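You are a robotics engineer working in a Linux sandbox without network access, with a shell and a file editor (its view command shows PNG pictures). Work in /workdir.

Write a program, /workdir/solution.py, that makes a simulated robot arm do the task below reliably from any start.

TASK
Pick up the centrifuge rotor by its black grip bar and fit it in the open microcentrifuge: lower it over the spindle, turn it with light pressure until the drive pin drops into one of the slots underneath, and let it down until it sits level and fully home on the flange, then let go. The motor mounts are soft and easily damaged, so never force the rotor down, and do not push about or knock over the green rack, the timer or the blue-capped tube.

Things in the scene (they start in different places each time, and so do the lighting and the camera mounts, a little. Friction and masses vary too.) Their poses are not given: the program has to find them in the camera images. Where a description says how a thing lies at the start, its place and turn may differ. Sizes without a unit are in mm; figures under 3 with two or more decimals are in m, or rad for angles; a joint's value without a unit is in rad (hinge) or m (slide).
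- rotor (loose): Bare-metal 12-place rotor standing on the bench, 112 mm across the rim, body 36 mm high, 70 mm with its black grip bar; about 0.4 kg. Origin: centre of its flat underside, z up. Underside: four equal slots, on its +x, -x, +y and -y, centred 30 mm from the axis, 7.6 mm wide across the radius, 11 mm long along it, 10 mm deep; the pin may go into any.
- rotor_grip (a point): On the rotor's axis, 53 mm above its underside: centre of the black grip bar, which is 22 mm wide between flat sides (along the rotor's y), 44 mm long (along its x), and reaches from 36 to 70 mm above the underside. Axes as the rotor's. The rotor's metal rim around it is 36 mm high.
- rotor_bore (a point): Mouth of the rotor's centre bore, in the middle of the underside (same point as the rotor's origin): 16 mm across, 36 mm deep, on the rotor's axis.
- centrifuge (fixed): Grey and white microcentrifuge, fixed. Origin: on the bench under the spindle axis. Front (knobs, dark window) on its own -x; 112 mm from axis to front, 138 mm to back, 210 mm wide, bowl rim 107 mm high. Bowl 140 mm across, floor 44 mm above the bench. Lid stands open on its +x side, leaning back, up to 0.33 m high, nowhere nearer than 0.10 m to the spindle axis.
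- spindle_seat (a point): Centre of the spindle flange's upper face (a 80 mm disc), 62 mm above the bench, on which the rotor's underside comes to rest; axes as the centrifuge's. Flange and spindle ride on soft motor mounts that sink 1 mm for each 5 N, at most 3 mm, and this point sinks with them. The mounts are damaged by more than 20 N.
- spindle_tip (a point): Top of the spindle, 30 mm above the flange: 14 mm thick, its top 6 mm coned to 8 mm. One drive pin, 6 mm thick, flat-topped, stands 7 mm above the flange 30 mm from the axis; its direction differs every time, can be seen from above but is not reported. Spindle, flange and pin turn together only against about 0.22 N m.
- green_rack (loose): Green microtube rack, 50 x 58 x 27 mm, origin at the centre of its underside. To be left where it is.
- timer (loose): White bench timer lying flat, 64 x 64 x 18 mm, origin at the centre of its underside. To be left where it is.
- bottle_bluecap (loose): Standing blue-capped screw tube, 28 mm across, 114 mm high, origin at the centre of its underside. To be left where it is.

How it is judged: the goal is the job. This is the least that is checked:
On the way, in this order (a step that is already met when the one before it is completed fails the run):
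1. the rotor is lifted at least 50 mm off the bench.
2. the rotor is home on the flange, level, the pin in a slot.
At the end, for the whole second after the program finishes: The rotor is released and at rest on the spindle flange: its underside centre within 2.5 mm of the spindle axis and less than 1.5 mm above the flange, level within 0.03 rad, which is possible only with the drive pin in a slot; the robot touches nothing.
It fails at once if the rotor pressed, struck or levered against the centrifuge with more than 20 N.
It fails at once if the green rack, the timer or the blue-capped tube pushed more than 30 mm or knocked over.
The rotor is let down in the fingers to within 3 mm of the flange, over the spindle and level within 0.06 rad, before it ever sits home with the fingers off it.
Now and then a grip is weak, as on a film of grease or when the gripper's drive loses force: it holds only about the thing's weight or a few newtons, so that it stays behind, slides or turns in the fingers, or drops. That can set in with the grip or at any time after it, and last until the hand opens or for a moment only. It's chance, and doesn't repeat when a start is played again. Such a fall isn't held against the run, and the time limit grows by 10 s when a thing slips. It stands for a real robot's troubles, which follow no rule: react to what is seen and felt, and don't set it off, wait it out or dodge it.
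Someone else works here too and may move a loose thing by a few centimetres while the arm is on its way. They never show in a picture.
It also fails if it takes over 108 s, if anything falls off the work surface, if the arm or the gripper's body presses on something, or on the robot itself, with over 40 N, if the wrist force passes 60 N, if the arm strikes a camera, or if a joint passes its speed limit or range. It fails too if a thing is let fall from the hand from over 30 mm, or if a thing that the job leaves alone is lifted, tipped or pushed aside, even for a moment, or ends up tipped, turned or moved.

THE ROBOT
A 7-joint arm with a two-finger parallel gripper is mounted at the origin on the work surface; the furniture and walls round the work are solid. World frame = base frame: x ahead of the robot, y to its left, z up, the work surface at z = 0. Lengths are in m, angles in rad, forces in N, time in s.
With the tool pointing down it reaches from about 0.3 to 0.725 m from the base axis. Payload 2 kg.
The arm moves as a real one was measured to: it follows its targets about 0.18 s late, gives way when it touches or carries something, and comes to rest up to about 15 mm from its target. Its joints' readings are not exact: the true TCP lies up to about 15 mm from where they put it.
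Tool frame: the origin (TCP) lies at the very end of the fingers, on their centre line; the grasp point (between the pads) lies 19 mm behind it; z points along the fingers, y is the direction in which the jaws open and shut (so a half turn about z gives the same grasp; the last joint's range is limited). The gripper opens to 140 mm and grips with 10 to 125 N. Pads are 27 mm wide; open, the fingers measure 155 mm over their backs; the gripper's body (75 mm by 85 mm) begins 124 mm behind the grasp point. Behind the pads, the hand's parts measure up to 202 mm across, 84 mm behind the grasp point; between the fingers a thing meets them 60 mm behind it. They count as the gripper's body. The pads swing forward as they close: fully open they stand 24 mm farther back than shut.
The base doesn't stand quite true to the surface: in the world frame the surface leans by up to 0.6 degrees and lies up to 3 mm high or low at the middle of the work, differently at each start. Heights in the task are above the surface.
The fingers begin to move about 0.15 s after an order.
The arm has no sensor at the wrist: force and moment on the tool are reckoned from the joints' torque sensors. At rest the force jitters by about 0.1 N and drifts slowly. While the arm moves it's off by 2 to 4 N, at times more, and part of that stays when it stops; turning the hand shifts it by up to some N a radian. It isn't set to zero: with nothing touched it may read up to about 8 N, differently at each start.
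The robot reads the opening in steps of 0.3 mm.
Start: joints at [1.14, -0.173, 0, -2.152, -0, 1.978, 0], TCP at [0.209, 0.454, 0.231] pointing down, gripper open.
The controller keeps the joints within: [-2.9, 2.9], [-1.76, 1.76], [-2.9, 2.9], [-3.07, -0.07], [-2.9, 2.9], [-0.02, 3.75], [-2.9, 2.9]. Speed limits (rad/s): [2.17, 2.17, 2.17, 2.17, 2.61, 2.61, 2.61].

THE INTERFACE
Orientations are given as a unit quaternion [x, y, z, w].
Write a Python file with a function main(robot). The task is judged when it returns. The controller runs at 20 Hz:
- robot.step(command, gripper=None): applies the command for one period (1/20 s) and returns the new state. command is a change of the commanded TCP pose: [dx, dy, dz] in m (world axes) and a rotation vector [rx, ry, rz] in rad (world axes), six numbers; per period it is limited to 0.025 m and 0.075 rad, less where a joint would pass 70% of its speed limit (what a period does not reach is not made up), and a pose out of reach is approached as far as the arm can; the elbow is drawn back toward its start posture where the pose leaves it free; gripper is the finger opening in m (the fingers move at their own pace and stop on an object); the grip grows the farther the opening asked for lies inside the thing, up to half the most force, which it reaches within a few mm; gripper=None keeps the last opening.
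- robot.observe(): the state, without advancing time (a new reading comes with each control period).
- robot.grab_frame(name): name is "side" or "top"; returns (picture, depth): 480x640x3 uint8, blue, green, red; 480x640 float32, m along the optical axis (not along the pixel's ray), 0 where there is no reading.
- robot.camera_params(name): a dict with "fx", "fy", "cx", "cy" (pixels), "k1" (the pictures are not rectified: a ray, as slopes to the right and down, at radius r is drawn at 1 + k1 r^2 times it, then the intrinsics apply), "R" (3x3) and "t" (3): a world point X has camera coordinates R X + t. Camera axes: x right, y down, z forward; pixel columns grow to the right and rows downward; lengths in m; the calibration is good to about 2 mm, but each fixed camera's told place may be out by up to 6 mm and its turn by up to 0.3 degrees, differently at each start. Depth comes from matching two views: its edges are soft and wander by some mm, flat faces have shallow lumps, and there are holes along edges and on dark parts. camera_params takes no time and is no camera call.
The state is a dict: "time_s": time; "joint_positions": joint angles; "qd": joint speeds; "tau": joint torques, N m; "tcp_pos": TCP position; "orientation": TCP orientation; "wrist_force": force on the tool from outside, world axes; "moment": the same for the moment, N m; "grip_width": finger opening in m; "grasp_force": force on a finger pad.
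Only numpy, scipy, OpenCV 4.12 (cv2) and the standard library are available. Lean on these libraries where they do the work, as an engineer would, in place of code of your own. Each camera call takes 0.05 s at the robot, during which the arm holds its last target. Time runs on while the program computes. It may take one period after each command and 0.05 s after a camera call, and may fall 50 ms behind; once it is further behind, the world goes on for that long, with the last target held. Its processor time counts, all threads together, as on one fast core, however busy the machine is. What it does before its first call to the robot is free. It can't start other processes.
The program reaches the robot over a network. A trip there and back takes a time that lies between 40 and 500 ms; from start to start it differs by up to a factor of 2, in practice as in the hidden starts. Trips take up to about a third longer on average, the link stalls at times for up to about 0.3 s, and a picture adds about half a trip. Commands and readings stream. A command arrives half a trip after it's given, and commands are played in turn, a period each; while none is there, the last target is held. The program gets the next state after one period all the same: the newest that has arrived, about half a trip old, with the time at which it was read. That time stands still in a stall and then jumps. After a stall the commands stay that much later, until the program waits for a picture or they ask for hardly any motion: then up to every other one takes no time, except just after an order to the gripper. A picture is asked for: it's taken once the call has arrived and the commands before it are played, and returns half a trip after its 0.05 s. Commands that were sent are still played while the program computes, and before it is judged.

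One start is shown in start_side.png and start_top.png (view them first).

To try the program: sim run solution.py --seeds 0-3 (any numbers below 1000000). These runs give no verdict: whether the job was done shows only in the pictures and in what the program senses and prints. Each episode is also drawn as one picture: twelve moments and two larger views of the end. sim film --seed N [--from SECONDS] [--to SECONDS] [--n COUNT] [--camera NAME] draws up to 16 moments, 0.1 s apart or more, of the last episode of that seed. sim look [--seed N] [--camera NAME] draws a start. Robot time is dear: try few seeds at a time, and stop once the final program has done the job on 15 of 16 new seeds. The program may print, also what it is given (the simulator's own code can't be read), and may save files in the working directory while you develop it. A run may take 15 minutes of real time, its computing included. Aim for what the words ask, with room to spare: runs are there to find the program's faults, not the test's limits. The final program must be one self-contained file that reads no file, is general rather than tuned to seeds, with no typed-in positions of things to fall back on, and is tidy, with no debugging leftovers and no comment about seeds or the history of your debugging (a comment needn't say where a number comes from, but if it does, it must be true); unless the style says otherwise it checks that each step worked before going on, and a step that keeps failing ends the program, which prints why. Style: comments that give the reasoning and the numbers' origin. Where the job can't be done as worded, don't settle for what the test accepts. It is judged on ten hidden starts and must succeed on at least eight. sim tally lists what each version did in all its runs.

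View /workdir/start_side.png

View /workdir/start_top.png

```bash
cd /workdir; ls -la; sim --help; sim run --help; nproc; python3 -V
```

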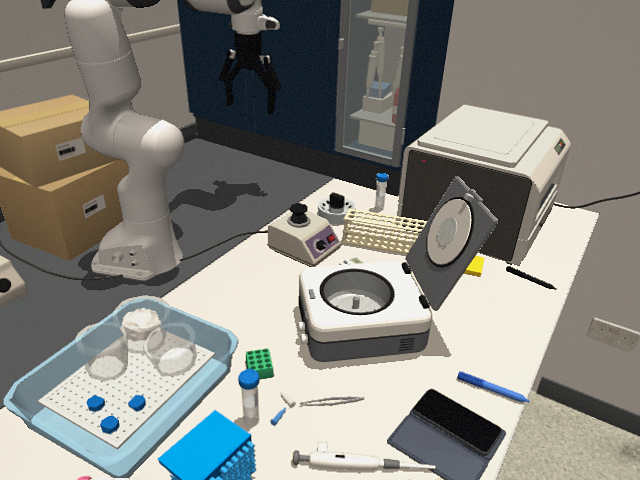

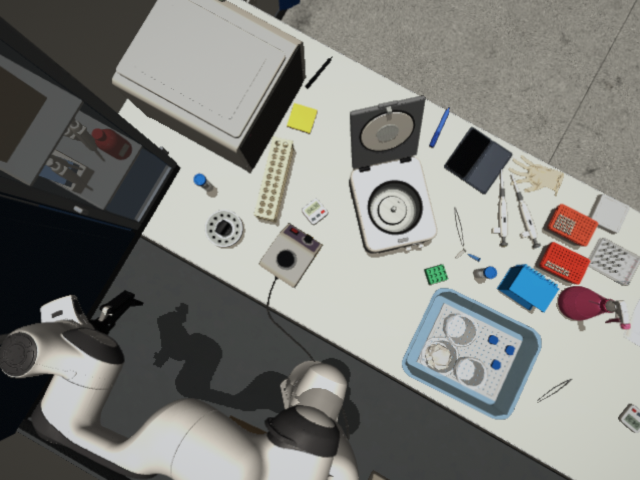

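```text
total 892
drwxr-xr-x  3 agent agent   4096 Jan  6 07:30 .
drwxr-xr-x 23 root  root    4096 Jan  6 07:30 ..
drwxr-xr-x  2 agent agent   4096 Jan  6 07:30 pics
-rw-r--r--  1 agent agent 518519 Jan  1  1970 start_side.png
-rw-r--r--  1 agent agent 380316 Jan  1  1970 start_top.png
usage: sim [-h] {run,look,film,tally} ...

positional arguments:
  {run,look,film,tally}

options:
  -h, --help            show this help message and exit
usage: sim run [-h] [--seeds SEEDS] [--film] program

positional arguments:
  program

options:
  -h, --help     show this help message and exit
  --seeds SEEDS
  --film
4
Python 3.13.15
```

```bash
cd /workdir; mkdir -p data; cat > cap.py <<'E'
import numpy as np, pickle, time, os
def main(robot):
    s=robot.observe(); print(s)
    d={'s':s}
    for n in ('top','side'):
        d[n+'p']=robot.camera_params(n); print(d[n+'p'])
        d[n]=[robot.grab_frame(n) for i in range(4)]
        print(robot.observe()['time_s'])
    k=len(os.listdir('data'))
    pickle.dump(d,open(f'data/c{k}.pkl','wb'))
E
sim run cap.py --seeds 0-5; ls data pics; sim look --help; sim film --help; sim tally
```

```text
seed 0: ran (3.25 s)
  peaks (forces smoothed over 0.04 s; joint_speed as a share of its limit): {'wrist_N': 0.08, 'joint_speed': 0.0}
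  printed:
    {'time_s': 0.0, 'joint_positions': array([ 1.13997495e+00, -1.74253515e-01,  3.57678236e-05, -2.15078842e+00,
           -8.99841272e-08,  1.97821755e+00,  3.59254419e-05]), 'qd': array([-6.99258722e-04, -4.19107171e-04, -5.88193714e-04,  6.62599331e-05,
            2.73841435e-04,  6.67293888e-04,  8.99796360e-05]), 'tau': array([  0.35687187, -26.5953082 ,   0.13859883,  24.17012047,
             0.87152661,   2.1705774 ,   0.06778078]), 'tcp_pos': array([0.2089774 , 0.45471935, 0.2320385 ]), 'orientation': array([ 8.41907614e-01,  5.39621035e-01,  7.09993830e-04, -4.51374826e-04]), 'wrist_force': array([ 1.47242294,  1.57692448, -2.56141395]), 'moment': array([ 0.187617  , -0.35505161, -0.1121406 ]), 'grasp_force': 0.0, 'grip_width': 0.139938}
    {'fx': 458.49752960723447, 'fy': 458.49752960723447, 'cx': 319.10006070621705, 'cy': 243.19089833869066, 'k1': 0.02057140265183543, 'R': array([[ 0.00267781, -0.99998881, -0.00389873],
           [-0.99679835, -0.00235767, -0.07992184],
           [ 0.07991175,  0.00410026, -0.99679351]]), 't': array([-0.00750444,  0.44584443,  1.36459497])}
    0.9167
    {'fx': 536.436797720029, 'fy': 536.436797720029, 'cx': 318.1922997366409, 'cy': 247.60611536061828, 'k1': 0.014740715790678219, 'R': array([[ 0.99976434, -0.00849682, -0.01997661],
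           [-0.02140998, -0.53802456, -0.84265722],
           [-0.003588  ,  0.84288634, -0.53807968]]), 't': array([-0.41931376,  0.06514917,  1.38185806])}
    1.875
seed 1: ran (3.58 s)
  peaks (forces smoothed over 0.04 s; joint_speed as a share of its limit): {'wrist_N': 0.04, 'joint_speed': 0.0}
  printed:
    {'time_s': 0.0, 'joint_positions': array([ 1.14000408e+00, -1.74222064e-01,  4.40534391e-06, -2.15080727e+00,
            6.41055979e-06,  1.97827564e+00, -9.57886340e-06]), 'qd': array([-5.24790329e-04, -3.63338759e-04,  9.17135377e-04,  6.70563805e-04,
            6.93456769e-04,  7.45276218e-05,  1.49191228e-04]), 'tau': array([  0.34908518, -25.18987227,   0.16539837,  24.58140303,
             0.69148568,   2.93061161,   0.05343971]), 'tcp_pos': array([0.20897982, 0.45472832, 0.23201897]), 'orientation': array([ 8.41896501e-01,  5.39638366e-01,  7.10207713e-04, -4.58263457e-04]), 'wrist_force': array([-0.11136239, -2.39675162, -0.68460069]), 'moment': array([-0.10374326,  0.03096472, -0.1197002 ]), 'grasp_force': 0.0, 'grip_width': 0.139938}
    {'fx': 458.49752960723447, 'fy': 458.49752960723447, 'cx': 319.10006070621705, 'cy': 243.19089833869066, 'k1': 0.02057140265183543, 'R': array([[-0.01924251, -0.99979552,  0.00621632],
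           [-0.99869755,  0.01892678, -0.04738114],
           [ 0.0472538 , -0.00711995, -0.99885754]]), 't': array([-0.01617607,  0.41206289,  1.37111712])}
    1.0667
    {'fx': 536.436797720029, 'fy': 536.436797720029, 'cx': 318.1922997366409, 'cy': 247.60611536061828, 'k1': 0.014740715790678219, 'R': array([[ 0.99976644,  0.01189501, -0.01804355],
           [-0.00804941, -0.56987654, -0.8216909 ],
           [-0.02005662,  0.82164423, -0.56964769]]), 't': array([-0.42157116,  0.03482472,  1.39752235])}
    2.2
seed 2: ran (3.47 s)
  peaks (forces smoothed over 0.04 s; joint_speed as a share of its limit): {'wrist_N': 0.06, 'joint_speed': 0.0}
  printed:
    {'time_s': 0.0, 'joint_positions': array([ 1.14002648e+00, -1.74233940e-01,  1.59461765e-05, -2.15079150e+00,
           -1.89913353e-05,  1.97829741e+00,  5.54327298e-06]), 'qd': array([ 4.82041466e-04, -7.46800954e-05,  6.20453756e-04, -5.52871686e-04,
            2.45334893e-04,  4.01207251e-04,  2.47602035e-04]), 'tau': array([ -0.05896697, -26.56261755,  -0.24050111,  24.80832575,
             0.478893  ,   2.69453184,   0.12401929]), 'tcp_pos': array([0.20897778, 0.45474638, 0.23203432]), 'orientation': array([ 8.41888743e-01,  5.39650431e-01,  7.37832266e-04, -4.60951071e-04]), 'wrist_force': array([-0.12129217, -0.1787586 , -2.43590018]), 'moment': array([ 0.10049132,  0.1640914 , -0.01942893]), 'grasp_force': 0.0, 'grip_width': 0.139938}
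    {'fx': 458.49752960723447, 'fy': 458.49752960723447, 'cx': 319.10006070621705, 'cy': 243.19089833869066, 'k1': 0.02057140265183543, 'R': array([[-0.02937082, -0.99949517, -0.01211426],
           [-0.99643686,  0.03023527, -0.07873635],
           [ 0.07906288,  0.00975855, -0.99682187]]), 't': array([-0.00578827,  0.43008385,  1.38722913])}
    1.025
    {'fx': 536.436797720029, 'fy': 536.436797720029, 'cx': 318.1922997366409, 'cy': 247.60611536061828, 'k1': 0.014740715790678219, 'R': array([[ 0.99992947, -0.00147567, -0.0117847 ],
           [-0.01076384, -0.53196571, -0.84669748],
           [-0.00501961,  0.84676461, -0.53194408]]), 't': array([-0.4388441 ,  0.08168081,  1.39036704])}
    2.0833
seed 3: ran (3.27 s)
  peaks (forces smoothed over 0.04 s; joint_speed as a share of its limit): {'wrist_N': 0.06, 'joint_speed': 0.0}
  printed:
    {'time_s': 0.0, 'joint_positions': array([ 1.13997391e+00, -1.74238199e-01, -2.52244628e-05, -2.15079448e+00,
            3.74362076e-05,  1.97826638e+00,  1.31117772e-05]), 'qd': array([ 1.11248755e-04,  4.01873730e-04, -3.22641950e-05,  1.24847755e-04,
            8.27232047e-05,  2.93660142e-04, -1.07345895e-04]), 'tau': array([  0.57302184, -24.77623818,   0.38804251,  22.73273194,
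             0.75125624,   2.17519424,   0.16022984]), 'tcp_pos': array([0.20899984, 0.45472333, 0.23203228]), 'orientation': array([ 8.41921941e-01,  5.39598659e-01,  7.09414835e-04, -4.77710771e-04]), 'wrist_force': array([1.01594396, 0.58846445, 1.25225675]), 'moment': array([ 0.07670062, -0.09821584, -0.02546031]), 'grasp_force': 0.0, 'grip_width': 0.139938}
    {'fx': 458.49752960723447, 'fy': 458.49752960723447, 'cx': 319.10006070621705, 'cy': 243.19089833869066, 'k1': 0.02057140265183543, 'R': array([[-0.01245646, -0.99990246, -0.00631771],
           [-0.99724058,  0.01288524, -0.07311083],
           [ 0.07318511,  0.00538957, -0.99730381]]), 't': array([-0.0140615 ,  0.42491283,  1.38173659])}
    0.9167
    {'fx': 536.436797720029, 'fy': 536.436797720029, 'cx': 318.1922997366409, 'cy': 247.60611536061828, 'k1': 0.014740715790678219, 'R': array([[ 0.99942232,  0.00475288,  0.0336518 ],
           [ 0.0307109 , -0.55038515, -0.83434587],
           [ 0.01455591,  0.83489736, -0.55021316]]), 't': array([-0.43844179,  0.03313095,  1.38220605])}
    1.9
seed 4: ran (3.38 s)
  peaks (forces smoothed over 0.04 s; joint_speed as a share of its limit): {'wrist_N': 0.07, 'joint_speed': 0.0}
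  printed:
    {'time_s': 0.0, 'joint_positions': array([ 1.14000906e+00, -1.74220939e-01,  1.27669344e-05, -2.15077074e+00,
            1.12120935e-05,  1.97826162e+00, -3.69788790e-05]), 'qd': array([-0.00013394, -0.00018509, -0.0001305 ,  0.0006705 ,  0.00039905,
            0.00133119,  0.00013533]), 'tau': array([ -1.2431865 , -25.41968633,  -1.45149114,  24.6777762 ,
             0.02638497,   3.11206732,  -0.05672681]), 'tcp_pos': array([0.2089771 , 0.45474118, 0.23203448]), 'orientation': array([ 8.41886047e-01,  5.39654660e-01,  7.18414662e-04, -4.65274986e-04]), 'wrist_force': array([-3.20045188, -0.80671187, -0.65824888]), 'moment': array([-0.07471589,  0.48503619, -0.17896236]), 'grasp_force': 0.0, 'grip_width': 0.139938}
    {'fx': 458.49752960723447, 'fy': 458.49752960723447, 'cx': 319.10006070621705, 'cy': 243.19089833869066, 'k1': 0.02057140265183543, 'R': array([[-0.03285041, -0.99942896,  0.00791172],
           [-0.99654453,  0.03214933, -0.076586  ],
           [ 0.07628791, -0.01040027, -0.99703159]]), 't': array([-0.01395378,  0.45087875,  1.35805318])}
    0.975
    {'fx': 536.436797720029, 'fy': 536.436797720029, 'cx': 318.1922997366409, 'cy': 247.60611536061828, 'k1': 0.014740715790678219, 'R': array([[ 9.99887985e-01,  8.28662556e-03,  1.24639416e-02],
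           [ 1.49671902e-02, -5.55531179e-01, -8.31360988e-01],
           [ 3.49309525e-05,  8.31454413e-01, -5.55592979e-01]]), 't': array([-0.43776331,  0.05420498,  1.38898268])}
    2.0167
seed 5: ran (4.23 s)
  peaks (forces smoothed over 0.04 s; joint_speed as a share of its limit): {'wrist_N': 0.04, 'joint_speed': 0.0}
  printed:
    {'time_s': 0.0, 'joint_positions': array([ 1.14001154e+00, -1.74258953e-01,  6.59018646e-06, -2.15082940e+00,
            1.55136616e-05,  1.97823634e+00, -4.42380986e-05]), 'qd': array([-0.00027861, -0.00115584,  0.00040818, -0.00010937,  0.00048186,
           -0.00127992, -0.0003643 ]), 'tau': array([ -0.15760505, -25.89948182,  -0.40179561,  24.54007057,
             1.03554567,   3.10164064,   0.52495406]), 'tcp_pos': array([0.20896497, 0.45471369, 0.23202346]), 'orientation': array([ 8.41885536e-01,  5.39655492e-01,  6.97731281e-04, -4.54994543e-04]), 'wrist_force': array([-0.16041408, -1.66511601, -0.51406094]), 'moment': array([-0.48490364, -0.05475623,  0.33971489]), 'grasp_force': 0.0, 'grip_width': 0.139938}
    {'fx': 458.49752960723447, 'fy': 458.49752960723447, 'cx': 319.10006070621705, 'cy': 243.19089833869066, 'k1': 0.02057140265183543, 'R': array([[-0.01984889, -0.99978261, -0.00638404],
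           [-0.99592697,  0.02033324, -0.08784096],
           [ 0.08795167,  0.0046145 , -0.99611405]]), 't': array([-0.01351146,  0.43534789,  1.38154106])}
    1.35
    {'fx': 536.436797720029, 'fy': 536.436797720029, 'cx': 318.1922997366409, 'cy': 247.60611536061828, 'k1': 0.014740715790678219, 'R': array([[ 0.99966862,  0.01944465, -0.01686885],
           [-0.00395642, -0.53146032, -0.84707395],
           [-0.02543618,  0.84685999, -0.53120727]]), 't': array([-0.41841803,  0.06649152,  1.39854545])}
    2.8333
6 run
data:
c0.pkl
c1.pkl
c2.pkl
c3.pkl
c4.pkl
c5.pkl

pics:
usage: sim look [-h] [--seed SEED] [--camera CAMERA]

options:
  -h, --help       show this help message and exit
  --seed SEED
  --camera CAMERA
usage: sim film [-h] [--seed SEED] [--from START] [--to STOP] [--n N]
                [--camera CAMERA]

options:
  -h, --help       show this help message and exit
  --seed SEED
  --from START
  --to STOP
  --n N
  --camera CAMERA
version 1, cap.py: 6 runs, on seeds 0-5; peak wrist force 0 N, highest fall 0 mm, largest shift of a thing to be left alone 0 mm
The program as it stands hasn't run.
```

```bash
cd /workdir; cat > v.py <<'E'
import pickle,numpy as np,cv2
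D=[pickle.load(open(f'data/c{k}.pkl','rb')) for k in range(6)]
for n in('top','side'):
    im=[d[n][0][0] for d in D]
    cv2.imwrite(f'pics/all_{n}.png',np.vstack([np.hstack(im[:3]),np.hstack(im[3:])]))
d=D[0]
o=[]
for n in('top','side'):
    z=d[n][0][1];p=d[n+'p']
    v,u=np.mgrid[:480,:640]
    x=(u-p['cx'])/p['fx'];y=(v-p['cy'])/p['fy'];r=1+p['k1']*(x*x+y*y);x/=r;y/=r
    X=(np.dstack([x*z,y*z,z])-p['t'])@p['R']
    h=cv2.applyColorMap(np.clip((X[...,2]+.02)/.16*255,0,255).astype('u1'),cv2.COLORMAP_TURBO);h[z==0]=0
    o.append(cv2.resize(h,None,fx=1.5,fy=1.5,interpolation=0))
cv2.imwrite('pics/h.png',np.hstack(o))
E
python3 v.py; python3 -c "import matplotlib; print(1)"
```

View /workdir/pics/all_top.png

View /workdir/pics/all_side.png

View /workdir/pics/h.png

```text
Traceback (most recent call last):
  File "<string>", line 1, in <module>
    import matplotlib; print(1)
    ^^^^^^^^^^^^^^^^^
ModuleNotFoundError: No module named 'matplotlib'
```

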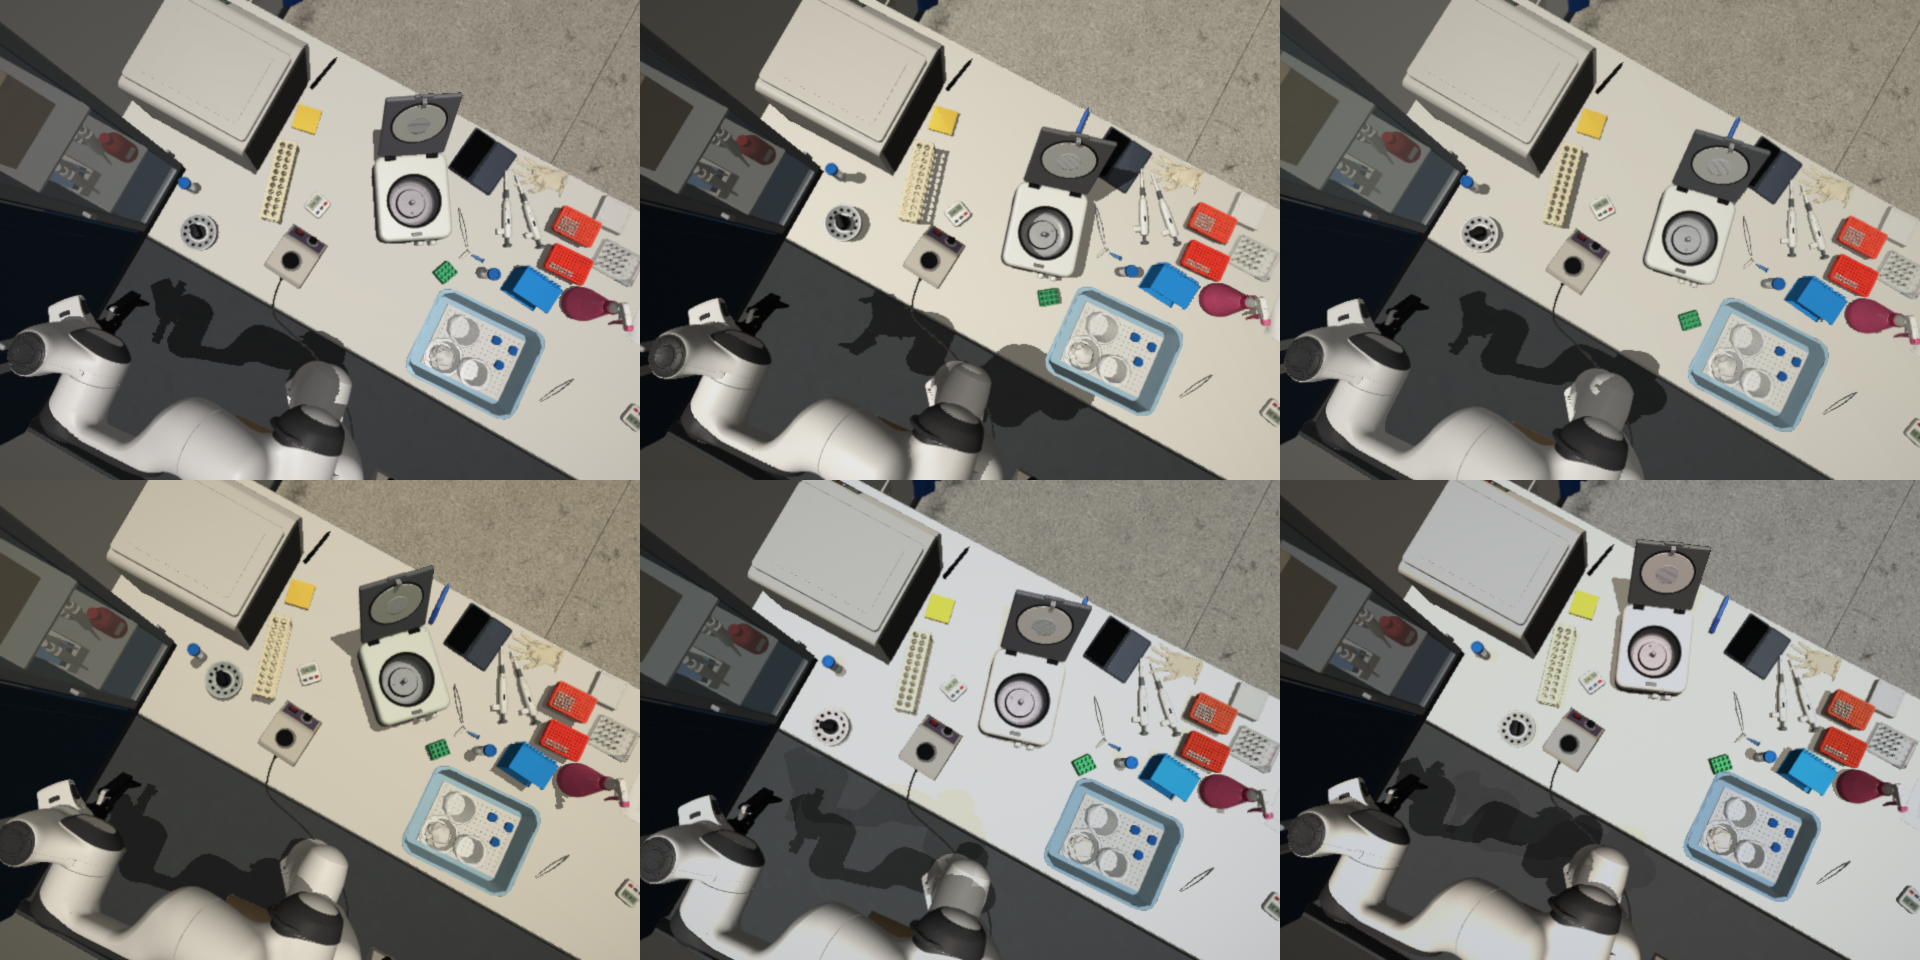

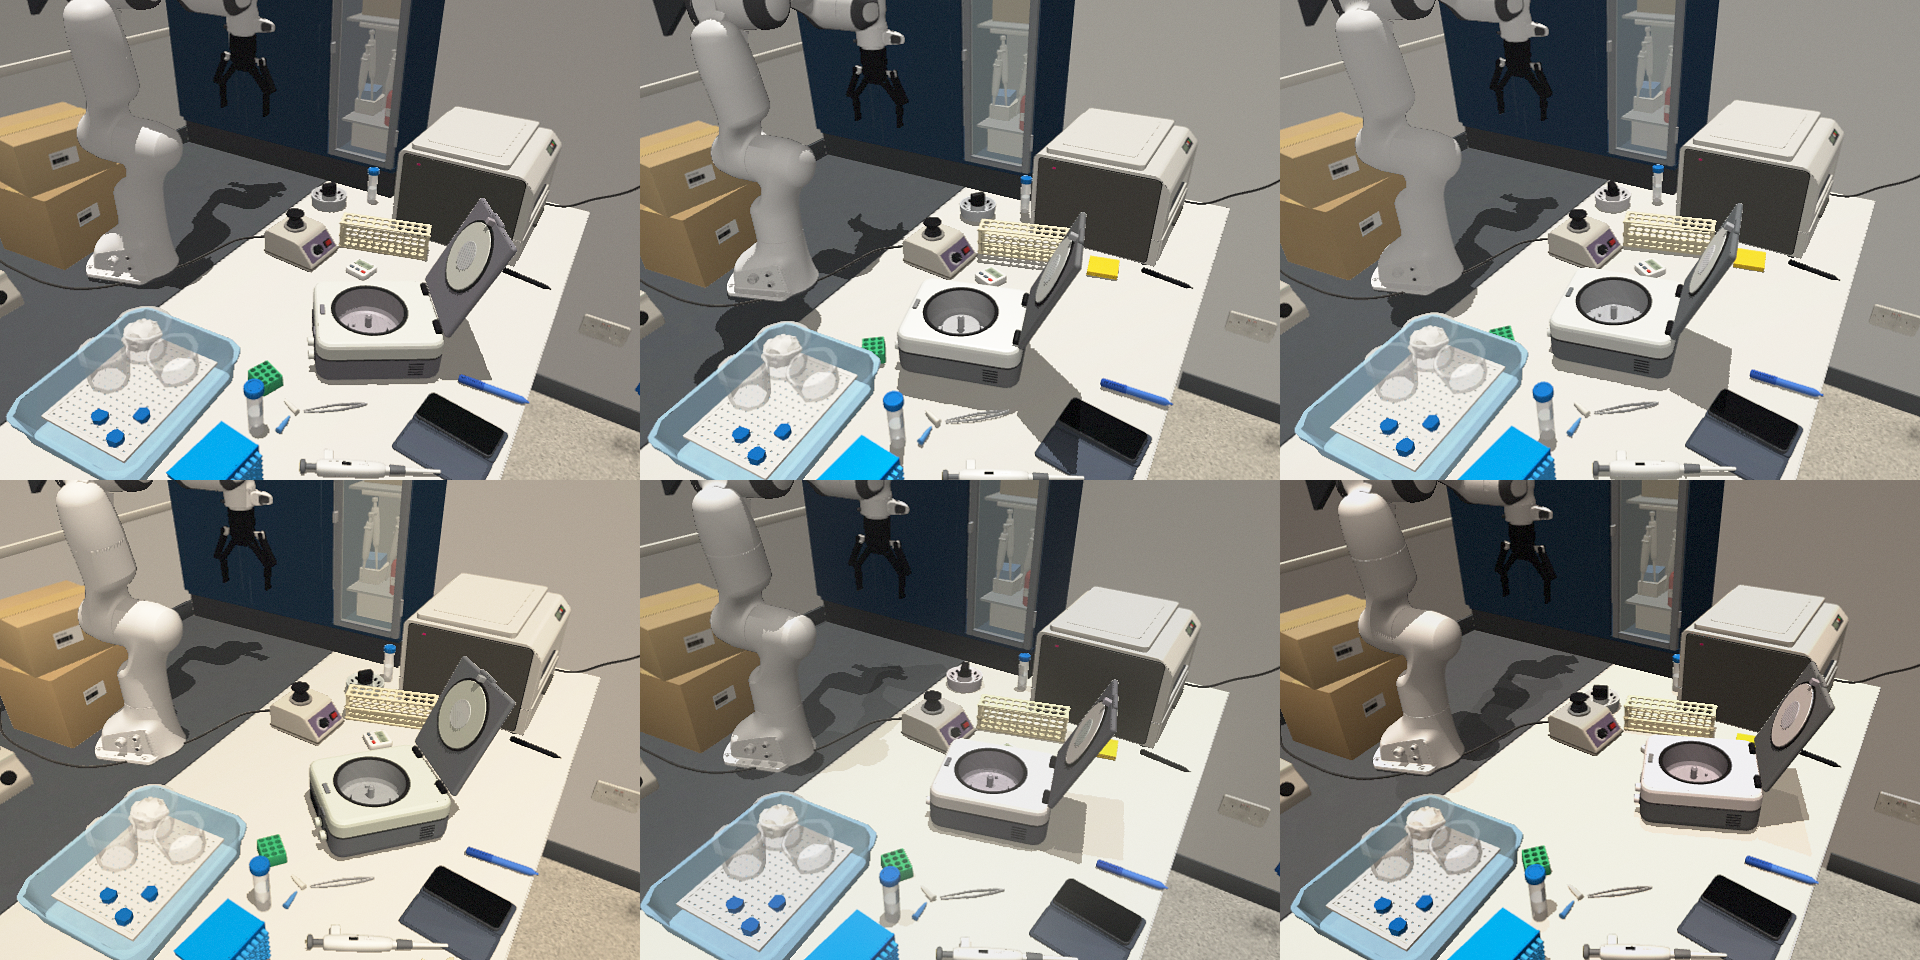

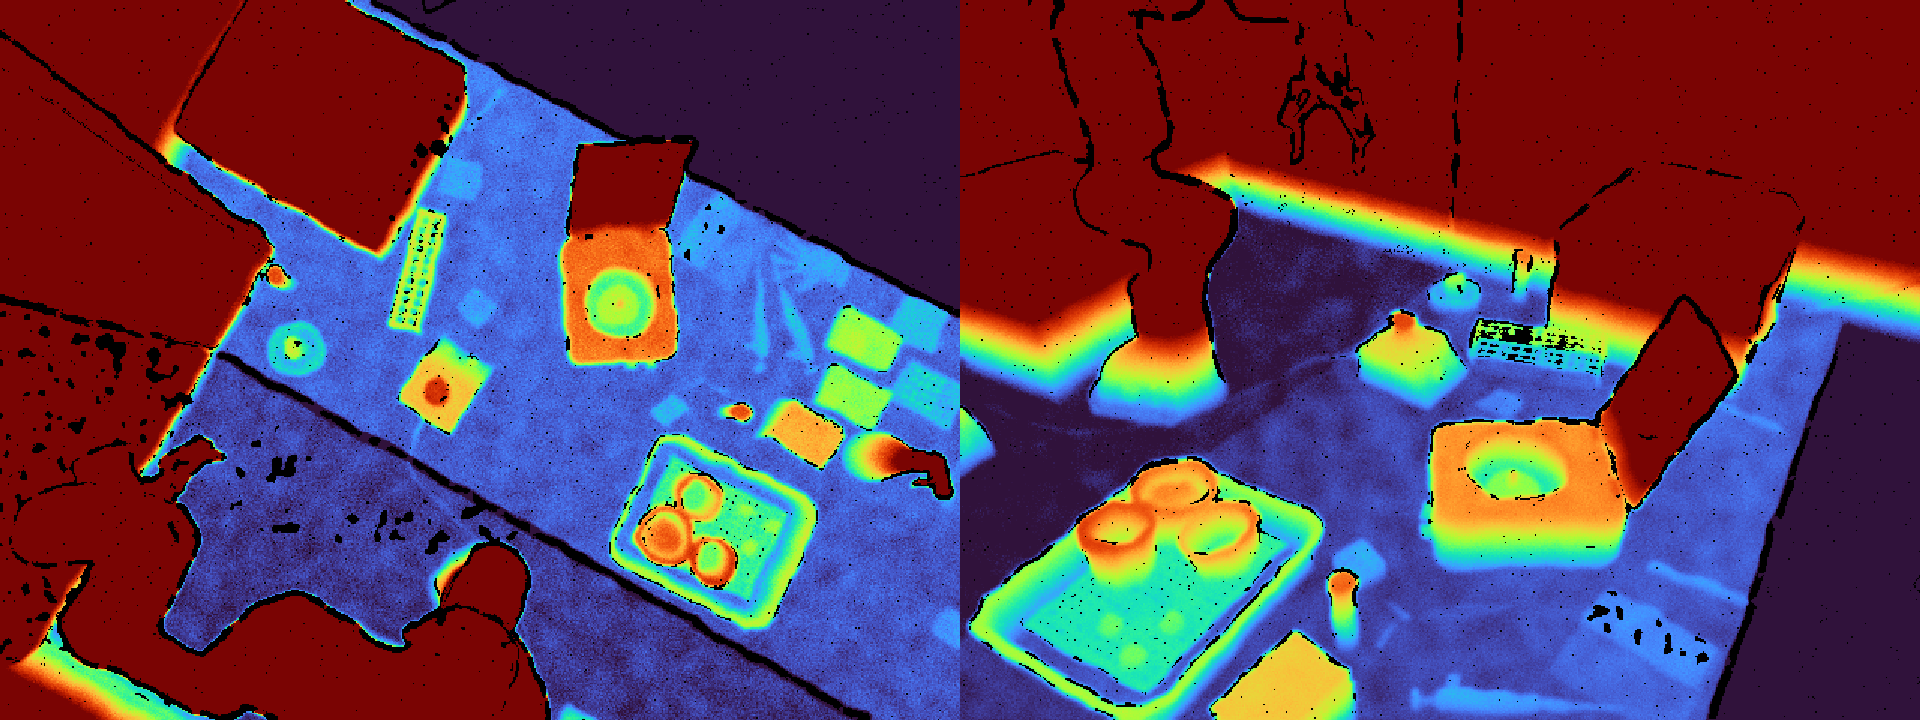

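```bash
cd /workdir; cat > v.py <<'E'
import pickle,numpy as np,cv2
D=[pickle.load(open(f'data/c{k}.pkl','rb')) for k in range(6)]
P={'rt':[(199,232),(204,223),(200,234),(223,200),(191,246),(237,248)],'ct':[(413,201),(405,232),(410,237),(406,200),(383,221),(374,174)],
'rs':[(329,196),(337,207),(332,196),(365,200),(324,197),(321,217)],'cs':[(369,312),(321,314),(333,302),(372,300),(350,292),(416,288)]}
rows=[]
for k,n,h in(('rt','top',26),('ct','top',32),('rs','side',26),('cs','side',45)):
    r=[]
    for d,(u,v) in zip(D,P[k]):
        im=np.mean([f[0] for f in d[n]],0).astype('u1')
        r.append(cv2.resize(im[v-h:v+h,u-h:u+h],(320,320),interpolation=cv2.INTER_CUBIC))
    rows.append(np.hstack(r))
cv2.imwrite('pics/z.png',np.vstack(rows))
d=D[0]
for n in('top','side'):
  a=np.array([f[0] for f in d[n]],float);print(a.std(0,ddof=1).mean())
  a=np.array([f[1] for f in d[n]],float);print(np.median(a.std(0,ddof=1)))
E
python3 v.py
```

View /workdir/pics/z.png

```text
0.32938233404985084
0.0030057524949274788
1.726629387337641
0.003120270172199761
```

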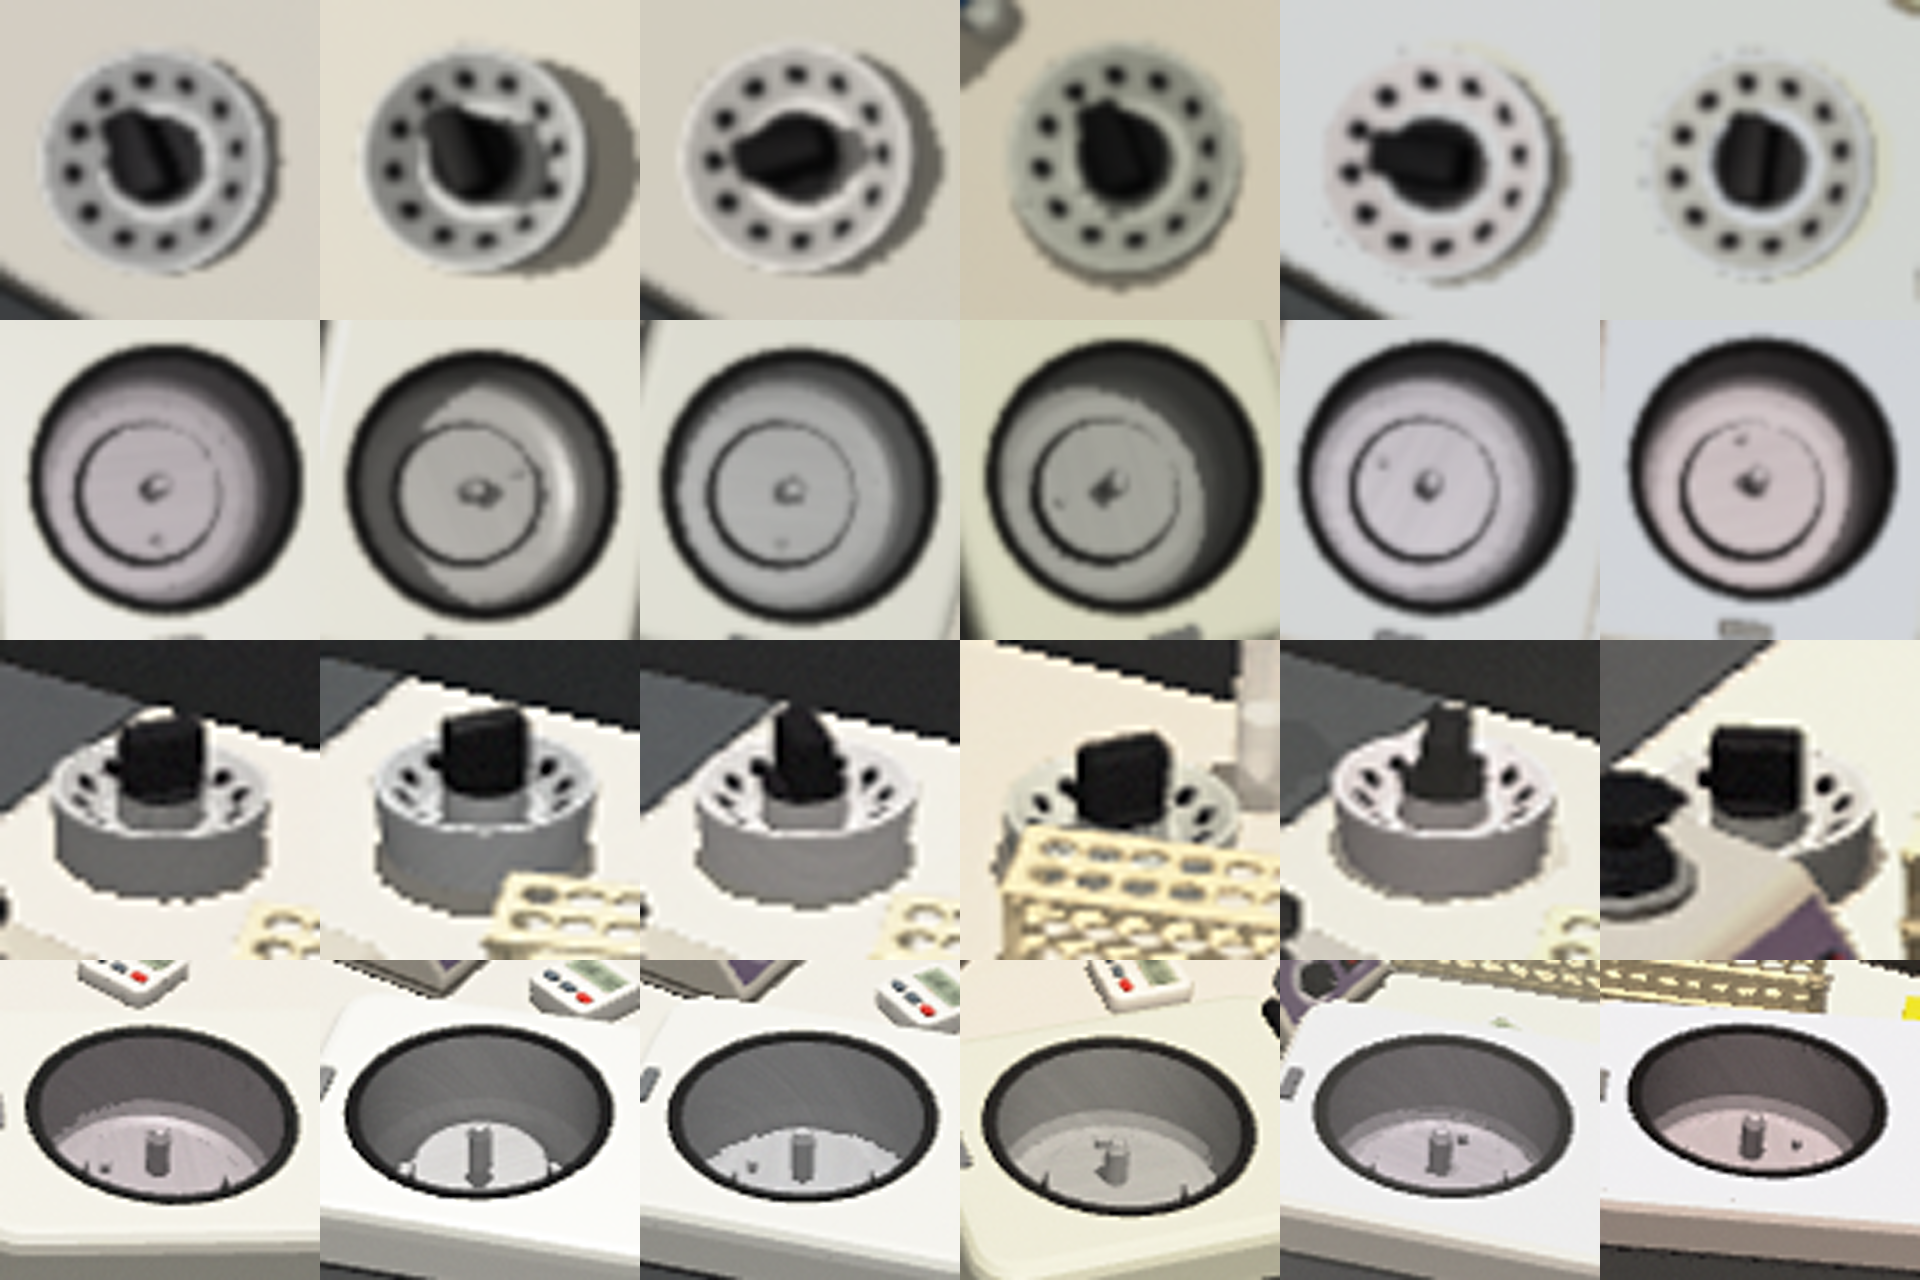

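```bash
cd /workdir; cat > per.py <<'E'
import numpy as np, cv2
from scipy import ndimage as ndi
from scipy.optimize import least_squares
from scipy.spatial.transform import Rotation as Rot
cv2.setNumThreads(1)
class Camera:
    def __init__(s,p):
        s.f=np.array([p['fx'],p['fy']]);s.c=np.array([p['cx'],p['cy']]);s.k1=p['k1']
        s.R=np.array(p['R'],float);s.pos=-s.R.T@np.array(p['t'],float)
        v,u=np.mgrid[:480,:640]; s.slopes=s._slopes(np.dstack([u,v])).astype('f4')
    def _slopes(s,uv):
        d=(uv-s.c)/s.f;x=d
        for _ in range(3): x=d/(1+s.k1*(x*x).sum(-1,keepdims=True))
        return np.concatenate([x,np.ones_like(x[...,:1])],-1)
    def project(s,X):
        c=(X-s.pos)@s.R.T;x=c[...,:2]/c[...,2:]
        return x*(1+s.k1*(x*x).sum(-1,keepdims=True))*s.f+s.c
    def cloud(s,z):
        X=(s.slopes*z[...,None])@s.R+s.pos;X[z<=0]=np.nan;return X
    def sample(s,img,X):
        uv=s.project(X);return ndi.map_coordinates(img,[uv[...,1],uv[...,0]],order=1,mode='nearest')
def plane(X):
    P=X[::4,::4].reshape(-1,3);P=P[(np.abs(P[:,2])<.025)&(P[:,0]>.15)&(P[:,0]<.8)&(np.abs(P[:,1])<.5)]
    return P
E
cat > v.py <<'E'
import pickle
from per import *
D=[pickle.load(open(f'data/c{k}.pkl','rb')) for k in range(6)]
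for d in D:
  for n in('top','side'):
    c=Camera(d[n+'p']);g=np.mean([f[0] for f in d[n]],0).mean(2)
    X=c.cloud(d[n][0][1]);X[g<150]=np.nan;P=plane(X)
    A=np.c_[P[:,:2]-[.45,0],np.ones(len(P))];k=np.ones(len(P),bool)
    for t in(.01,.007,.006,.006,.006):
        w=np.linalg.lstsq(A[k],P[k,2],rcond=None)[0];k=np.abs(A@w-P[:,2])<t
    print(n,c.pos.round(3),(w*1000).round(1),k.sum())
  c=Camera(d['topp']);g=np.mean([f[0] for f in d['top']],0).mean(2).astype('f4')
  x,y=np.meshgrid(np.arange(.15,.8,.002),np.arange(-.6,.6,.002),indexing='ij')
  I=c.sample(np.log(g+20),np.dstack([x,y,x*0+.03]))
  a,b=np.mgrid[-28:29,-28:29]*.002;K=np.exp(12j*np.arctan2(b,a))*np.exp(-((np.hypot(a,b)-.041)/.005)**2)
  K/=np.abs(K).sum()
  r=cv2.filter2D(I,-1,K.real)+1j*cv2.filter2D(I,-1,K.imag);m=np.abs(r);i=np.unravel_index(m.argmax(),m.shape)
  m2=m.copy();m2[np.hypot(x-x[i],y-y[i])<.02]=0
  print('rotor',x[i],y[i],m[i],m2.max(),np.degrees(np.angle(-r[i]))/12)
E
python3 v.py
cat > v2.py <<'E'
import pickle,numpy as np,cv2
d=pickle.load(open(f'data/c0.pkl','rb'))
a=cv2.resize(d['side'][0][0][0:130,185:315],(780,780),interpolation=cv2.INTER_CUBIC)
b=cv2.resize(d['top'][0][0][260:390,40:170],(780,780),interpolation=cv2.INTER_CUBIC)
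cv2.imwrite('pics/z.png',(255*(np.hstack([a,b])/255)**.6).astype('u1'))
E
python3 v2.py
```

View /workdir/pics/z.png

```text
top [ 0.322 -0.027  1.409] [ 8.5 -1.5 -1.2] 1979
side [ 0.417 -1.134  0.803] [12.  -1.  -8.5] 1579
rotor 0.4640000000000003 0.34600000000000086 0.15317358 0.07861715 8.371278
top [ 0.319 -0.032  1.417] [2.6 7.8 8.1] 1777
side [ 0.447 -1.135  0.804] [ 4.9 11.4  2.5] 1394
rotor 0.5020000000000003 0.33400000000000085 0.16394392 0.07420276 6.315557
top [ 0.335 -0.012  1.396] [-1.2  5.7  8.1] 1911
side [ 0.426 -1.133  0.79 ] [-5.2  8.   0.7] 1536
rotor 0.4740000000000003 0.35200000000000087 0.1693727 0.06694703 2.8123357
top [ 0.346 -0.014  1.389] [-9.8  2.2 -1. ] 1988
side [ 0.45  -1.123  0.817] [-9.7 -1.9 -0.3] 1720
rotor 0.5480000000000004 0.2580000000000008 0.15933049 0.0745331 6.3123393
top [ 0.345 -0.014  1.389] [-9.8 -1.4  1.5] 1993
side [ 0.437 -1.121  0.822] [-8.7  1.7  5.5] 1846
rotor 0.4520000000000003 0.35400000000000087 0.17546986 0.07614443 4.1679726
top [ 0.312 -0.029  1.414] [ -2.    8.1 -11.8] 2023
side [ 0.454 -1.141  0.792] [ 2.1 12.8  2.1] 2124
rotor 0.42400000000000027 0.22800000000000076 0.16871066 0.085274644 8.208095
```

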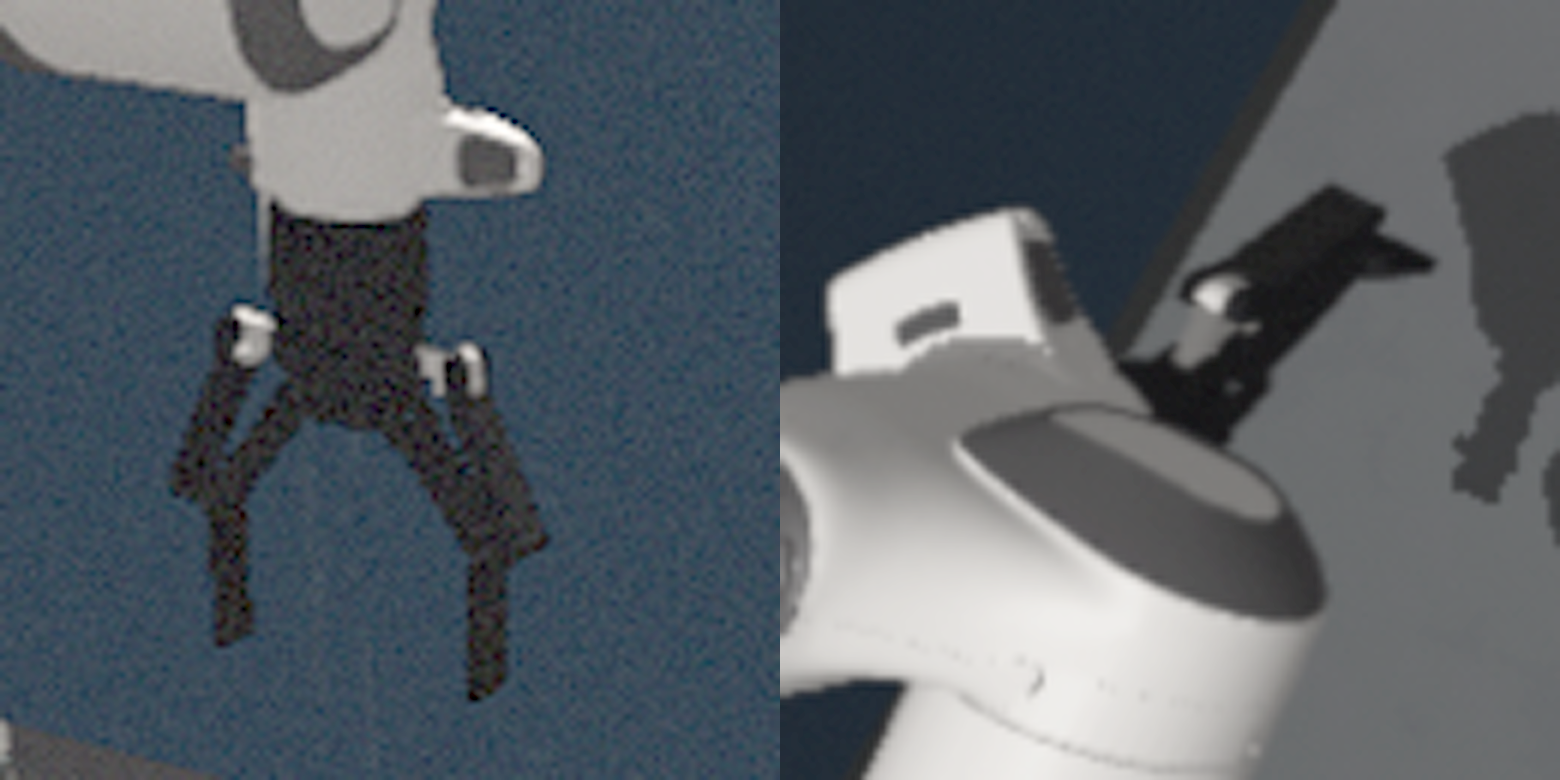

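```bash
cd /workdir; cat > v.py <<'E'
import pickle
from per import *
d=pickle.load(open(f'data/c0.pkl','rb'));c=Camera(d['topp'])
r=c._slopes(np.array([413.,201]))@c.R;print(c.pos+r*(0.107-c.pos[2])/r[2])
E
python3 v.py
cat > exp1.py <<'E'
import numpy as np, pickle
from scipy.spatial.transform import Rotation as Rot
def main(robot):
    L=[];F={}
    s=robot.observe()
    st={'p':np.array([0.209,0.454,0.231]),'y':1.14,'s':s}
    def step(dp=(0,0,0),dy=0,g=None,tag=''):
        st['p']=st['p']+dp;st['y']+=dy
        s=robot.step([*dp,0,0,dy],g);st['s']=s;L.append((tag,st['p'].copy(),st['y'],s));return s
    def move(p,y,T,g=None,tag=''):
        n=int(T*20);u=np.linspace(0,1,n+1);w=np.diff(u**3*(10-15*u+6*u*u));dp=np.array(p)-st['p'];dy=y-st['y']
        for k in w: step(dp*k,dy*k,g,tag)
    def wait(T,g=None,tag='w'):
        for i in range(int(T*20)): step(g=g,tag=tag)
    def snap(n):
        F[n]={c:robot.grab_frame(c) for c in('top','side')};F[n]['s']=step()
    def servo(p,T):
        for i in range(int(T*20)): step((np.array(p)-st['s']['tcp_pos'])*.05,tag='servo')
    P={c:robot.camera_params(c) for c in('top','side')}
    snap('start')
    y=np.radians(23.4);x0,y0=.464,.346
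    move([x0,y0,.13],y,2.5,.06,'m1');wait(1.5);servo([x0,y0,.13],2);snap('hover60')
    wait(1.5,0.0);snap('hover0')
    f0=st['s']['wrist_force'][2]
    for i in range(200):
        s=step((0,0,-.0006),tag='touch')
        if s['wrist_force'][2]-f0>9:break
    wait(1);zt=st['s']['tcp_pos'][2];snap('touch')
    move(st['p']+[0,0,.03],y,1.5,tag='up');wait(1,.06)
    tgt=np.array([x0,y0,zt-.026])
    move(st['p']+tgt-st['s']['tcp_pos']+[0,0,.003],y,1.5,tag='down');wait(.7);servo(tgt,1.5);snap('around')
    wait(1.5,0.0,'grip');snap('gripped')
    move(st['p']+[0,0,.15],y,2,tag='lift');wait(1);snap('lifted')
    c=np.array([.55,-.29,.19])
    move(c,y-.9,4,tag='carry');wait(1);snap('over')
    for k,yy in enumerate((-.5,.3,-1.3)):
        move(st['p'],yy,1.5,tag='turn');wait(.7);servo(c-[0,0,.02],2);snap(f'over{k}')
    for ax in range(3):
        for sg in(1,-1):
            for i in range(40): step(np.eye(3)[ax]*sg*.0002,tag=f'creep{ax}')
            wait(.5)
    pickle.dump((P,L,F),open('data/e1.pkl','wb'))
E
```

```text
[ 0.53549635 -0.28998847  0.107     ]
```

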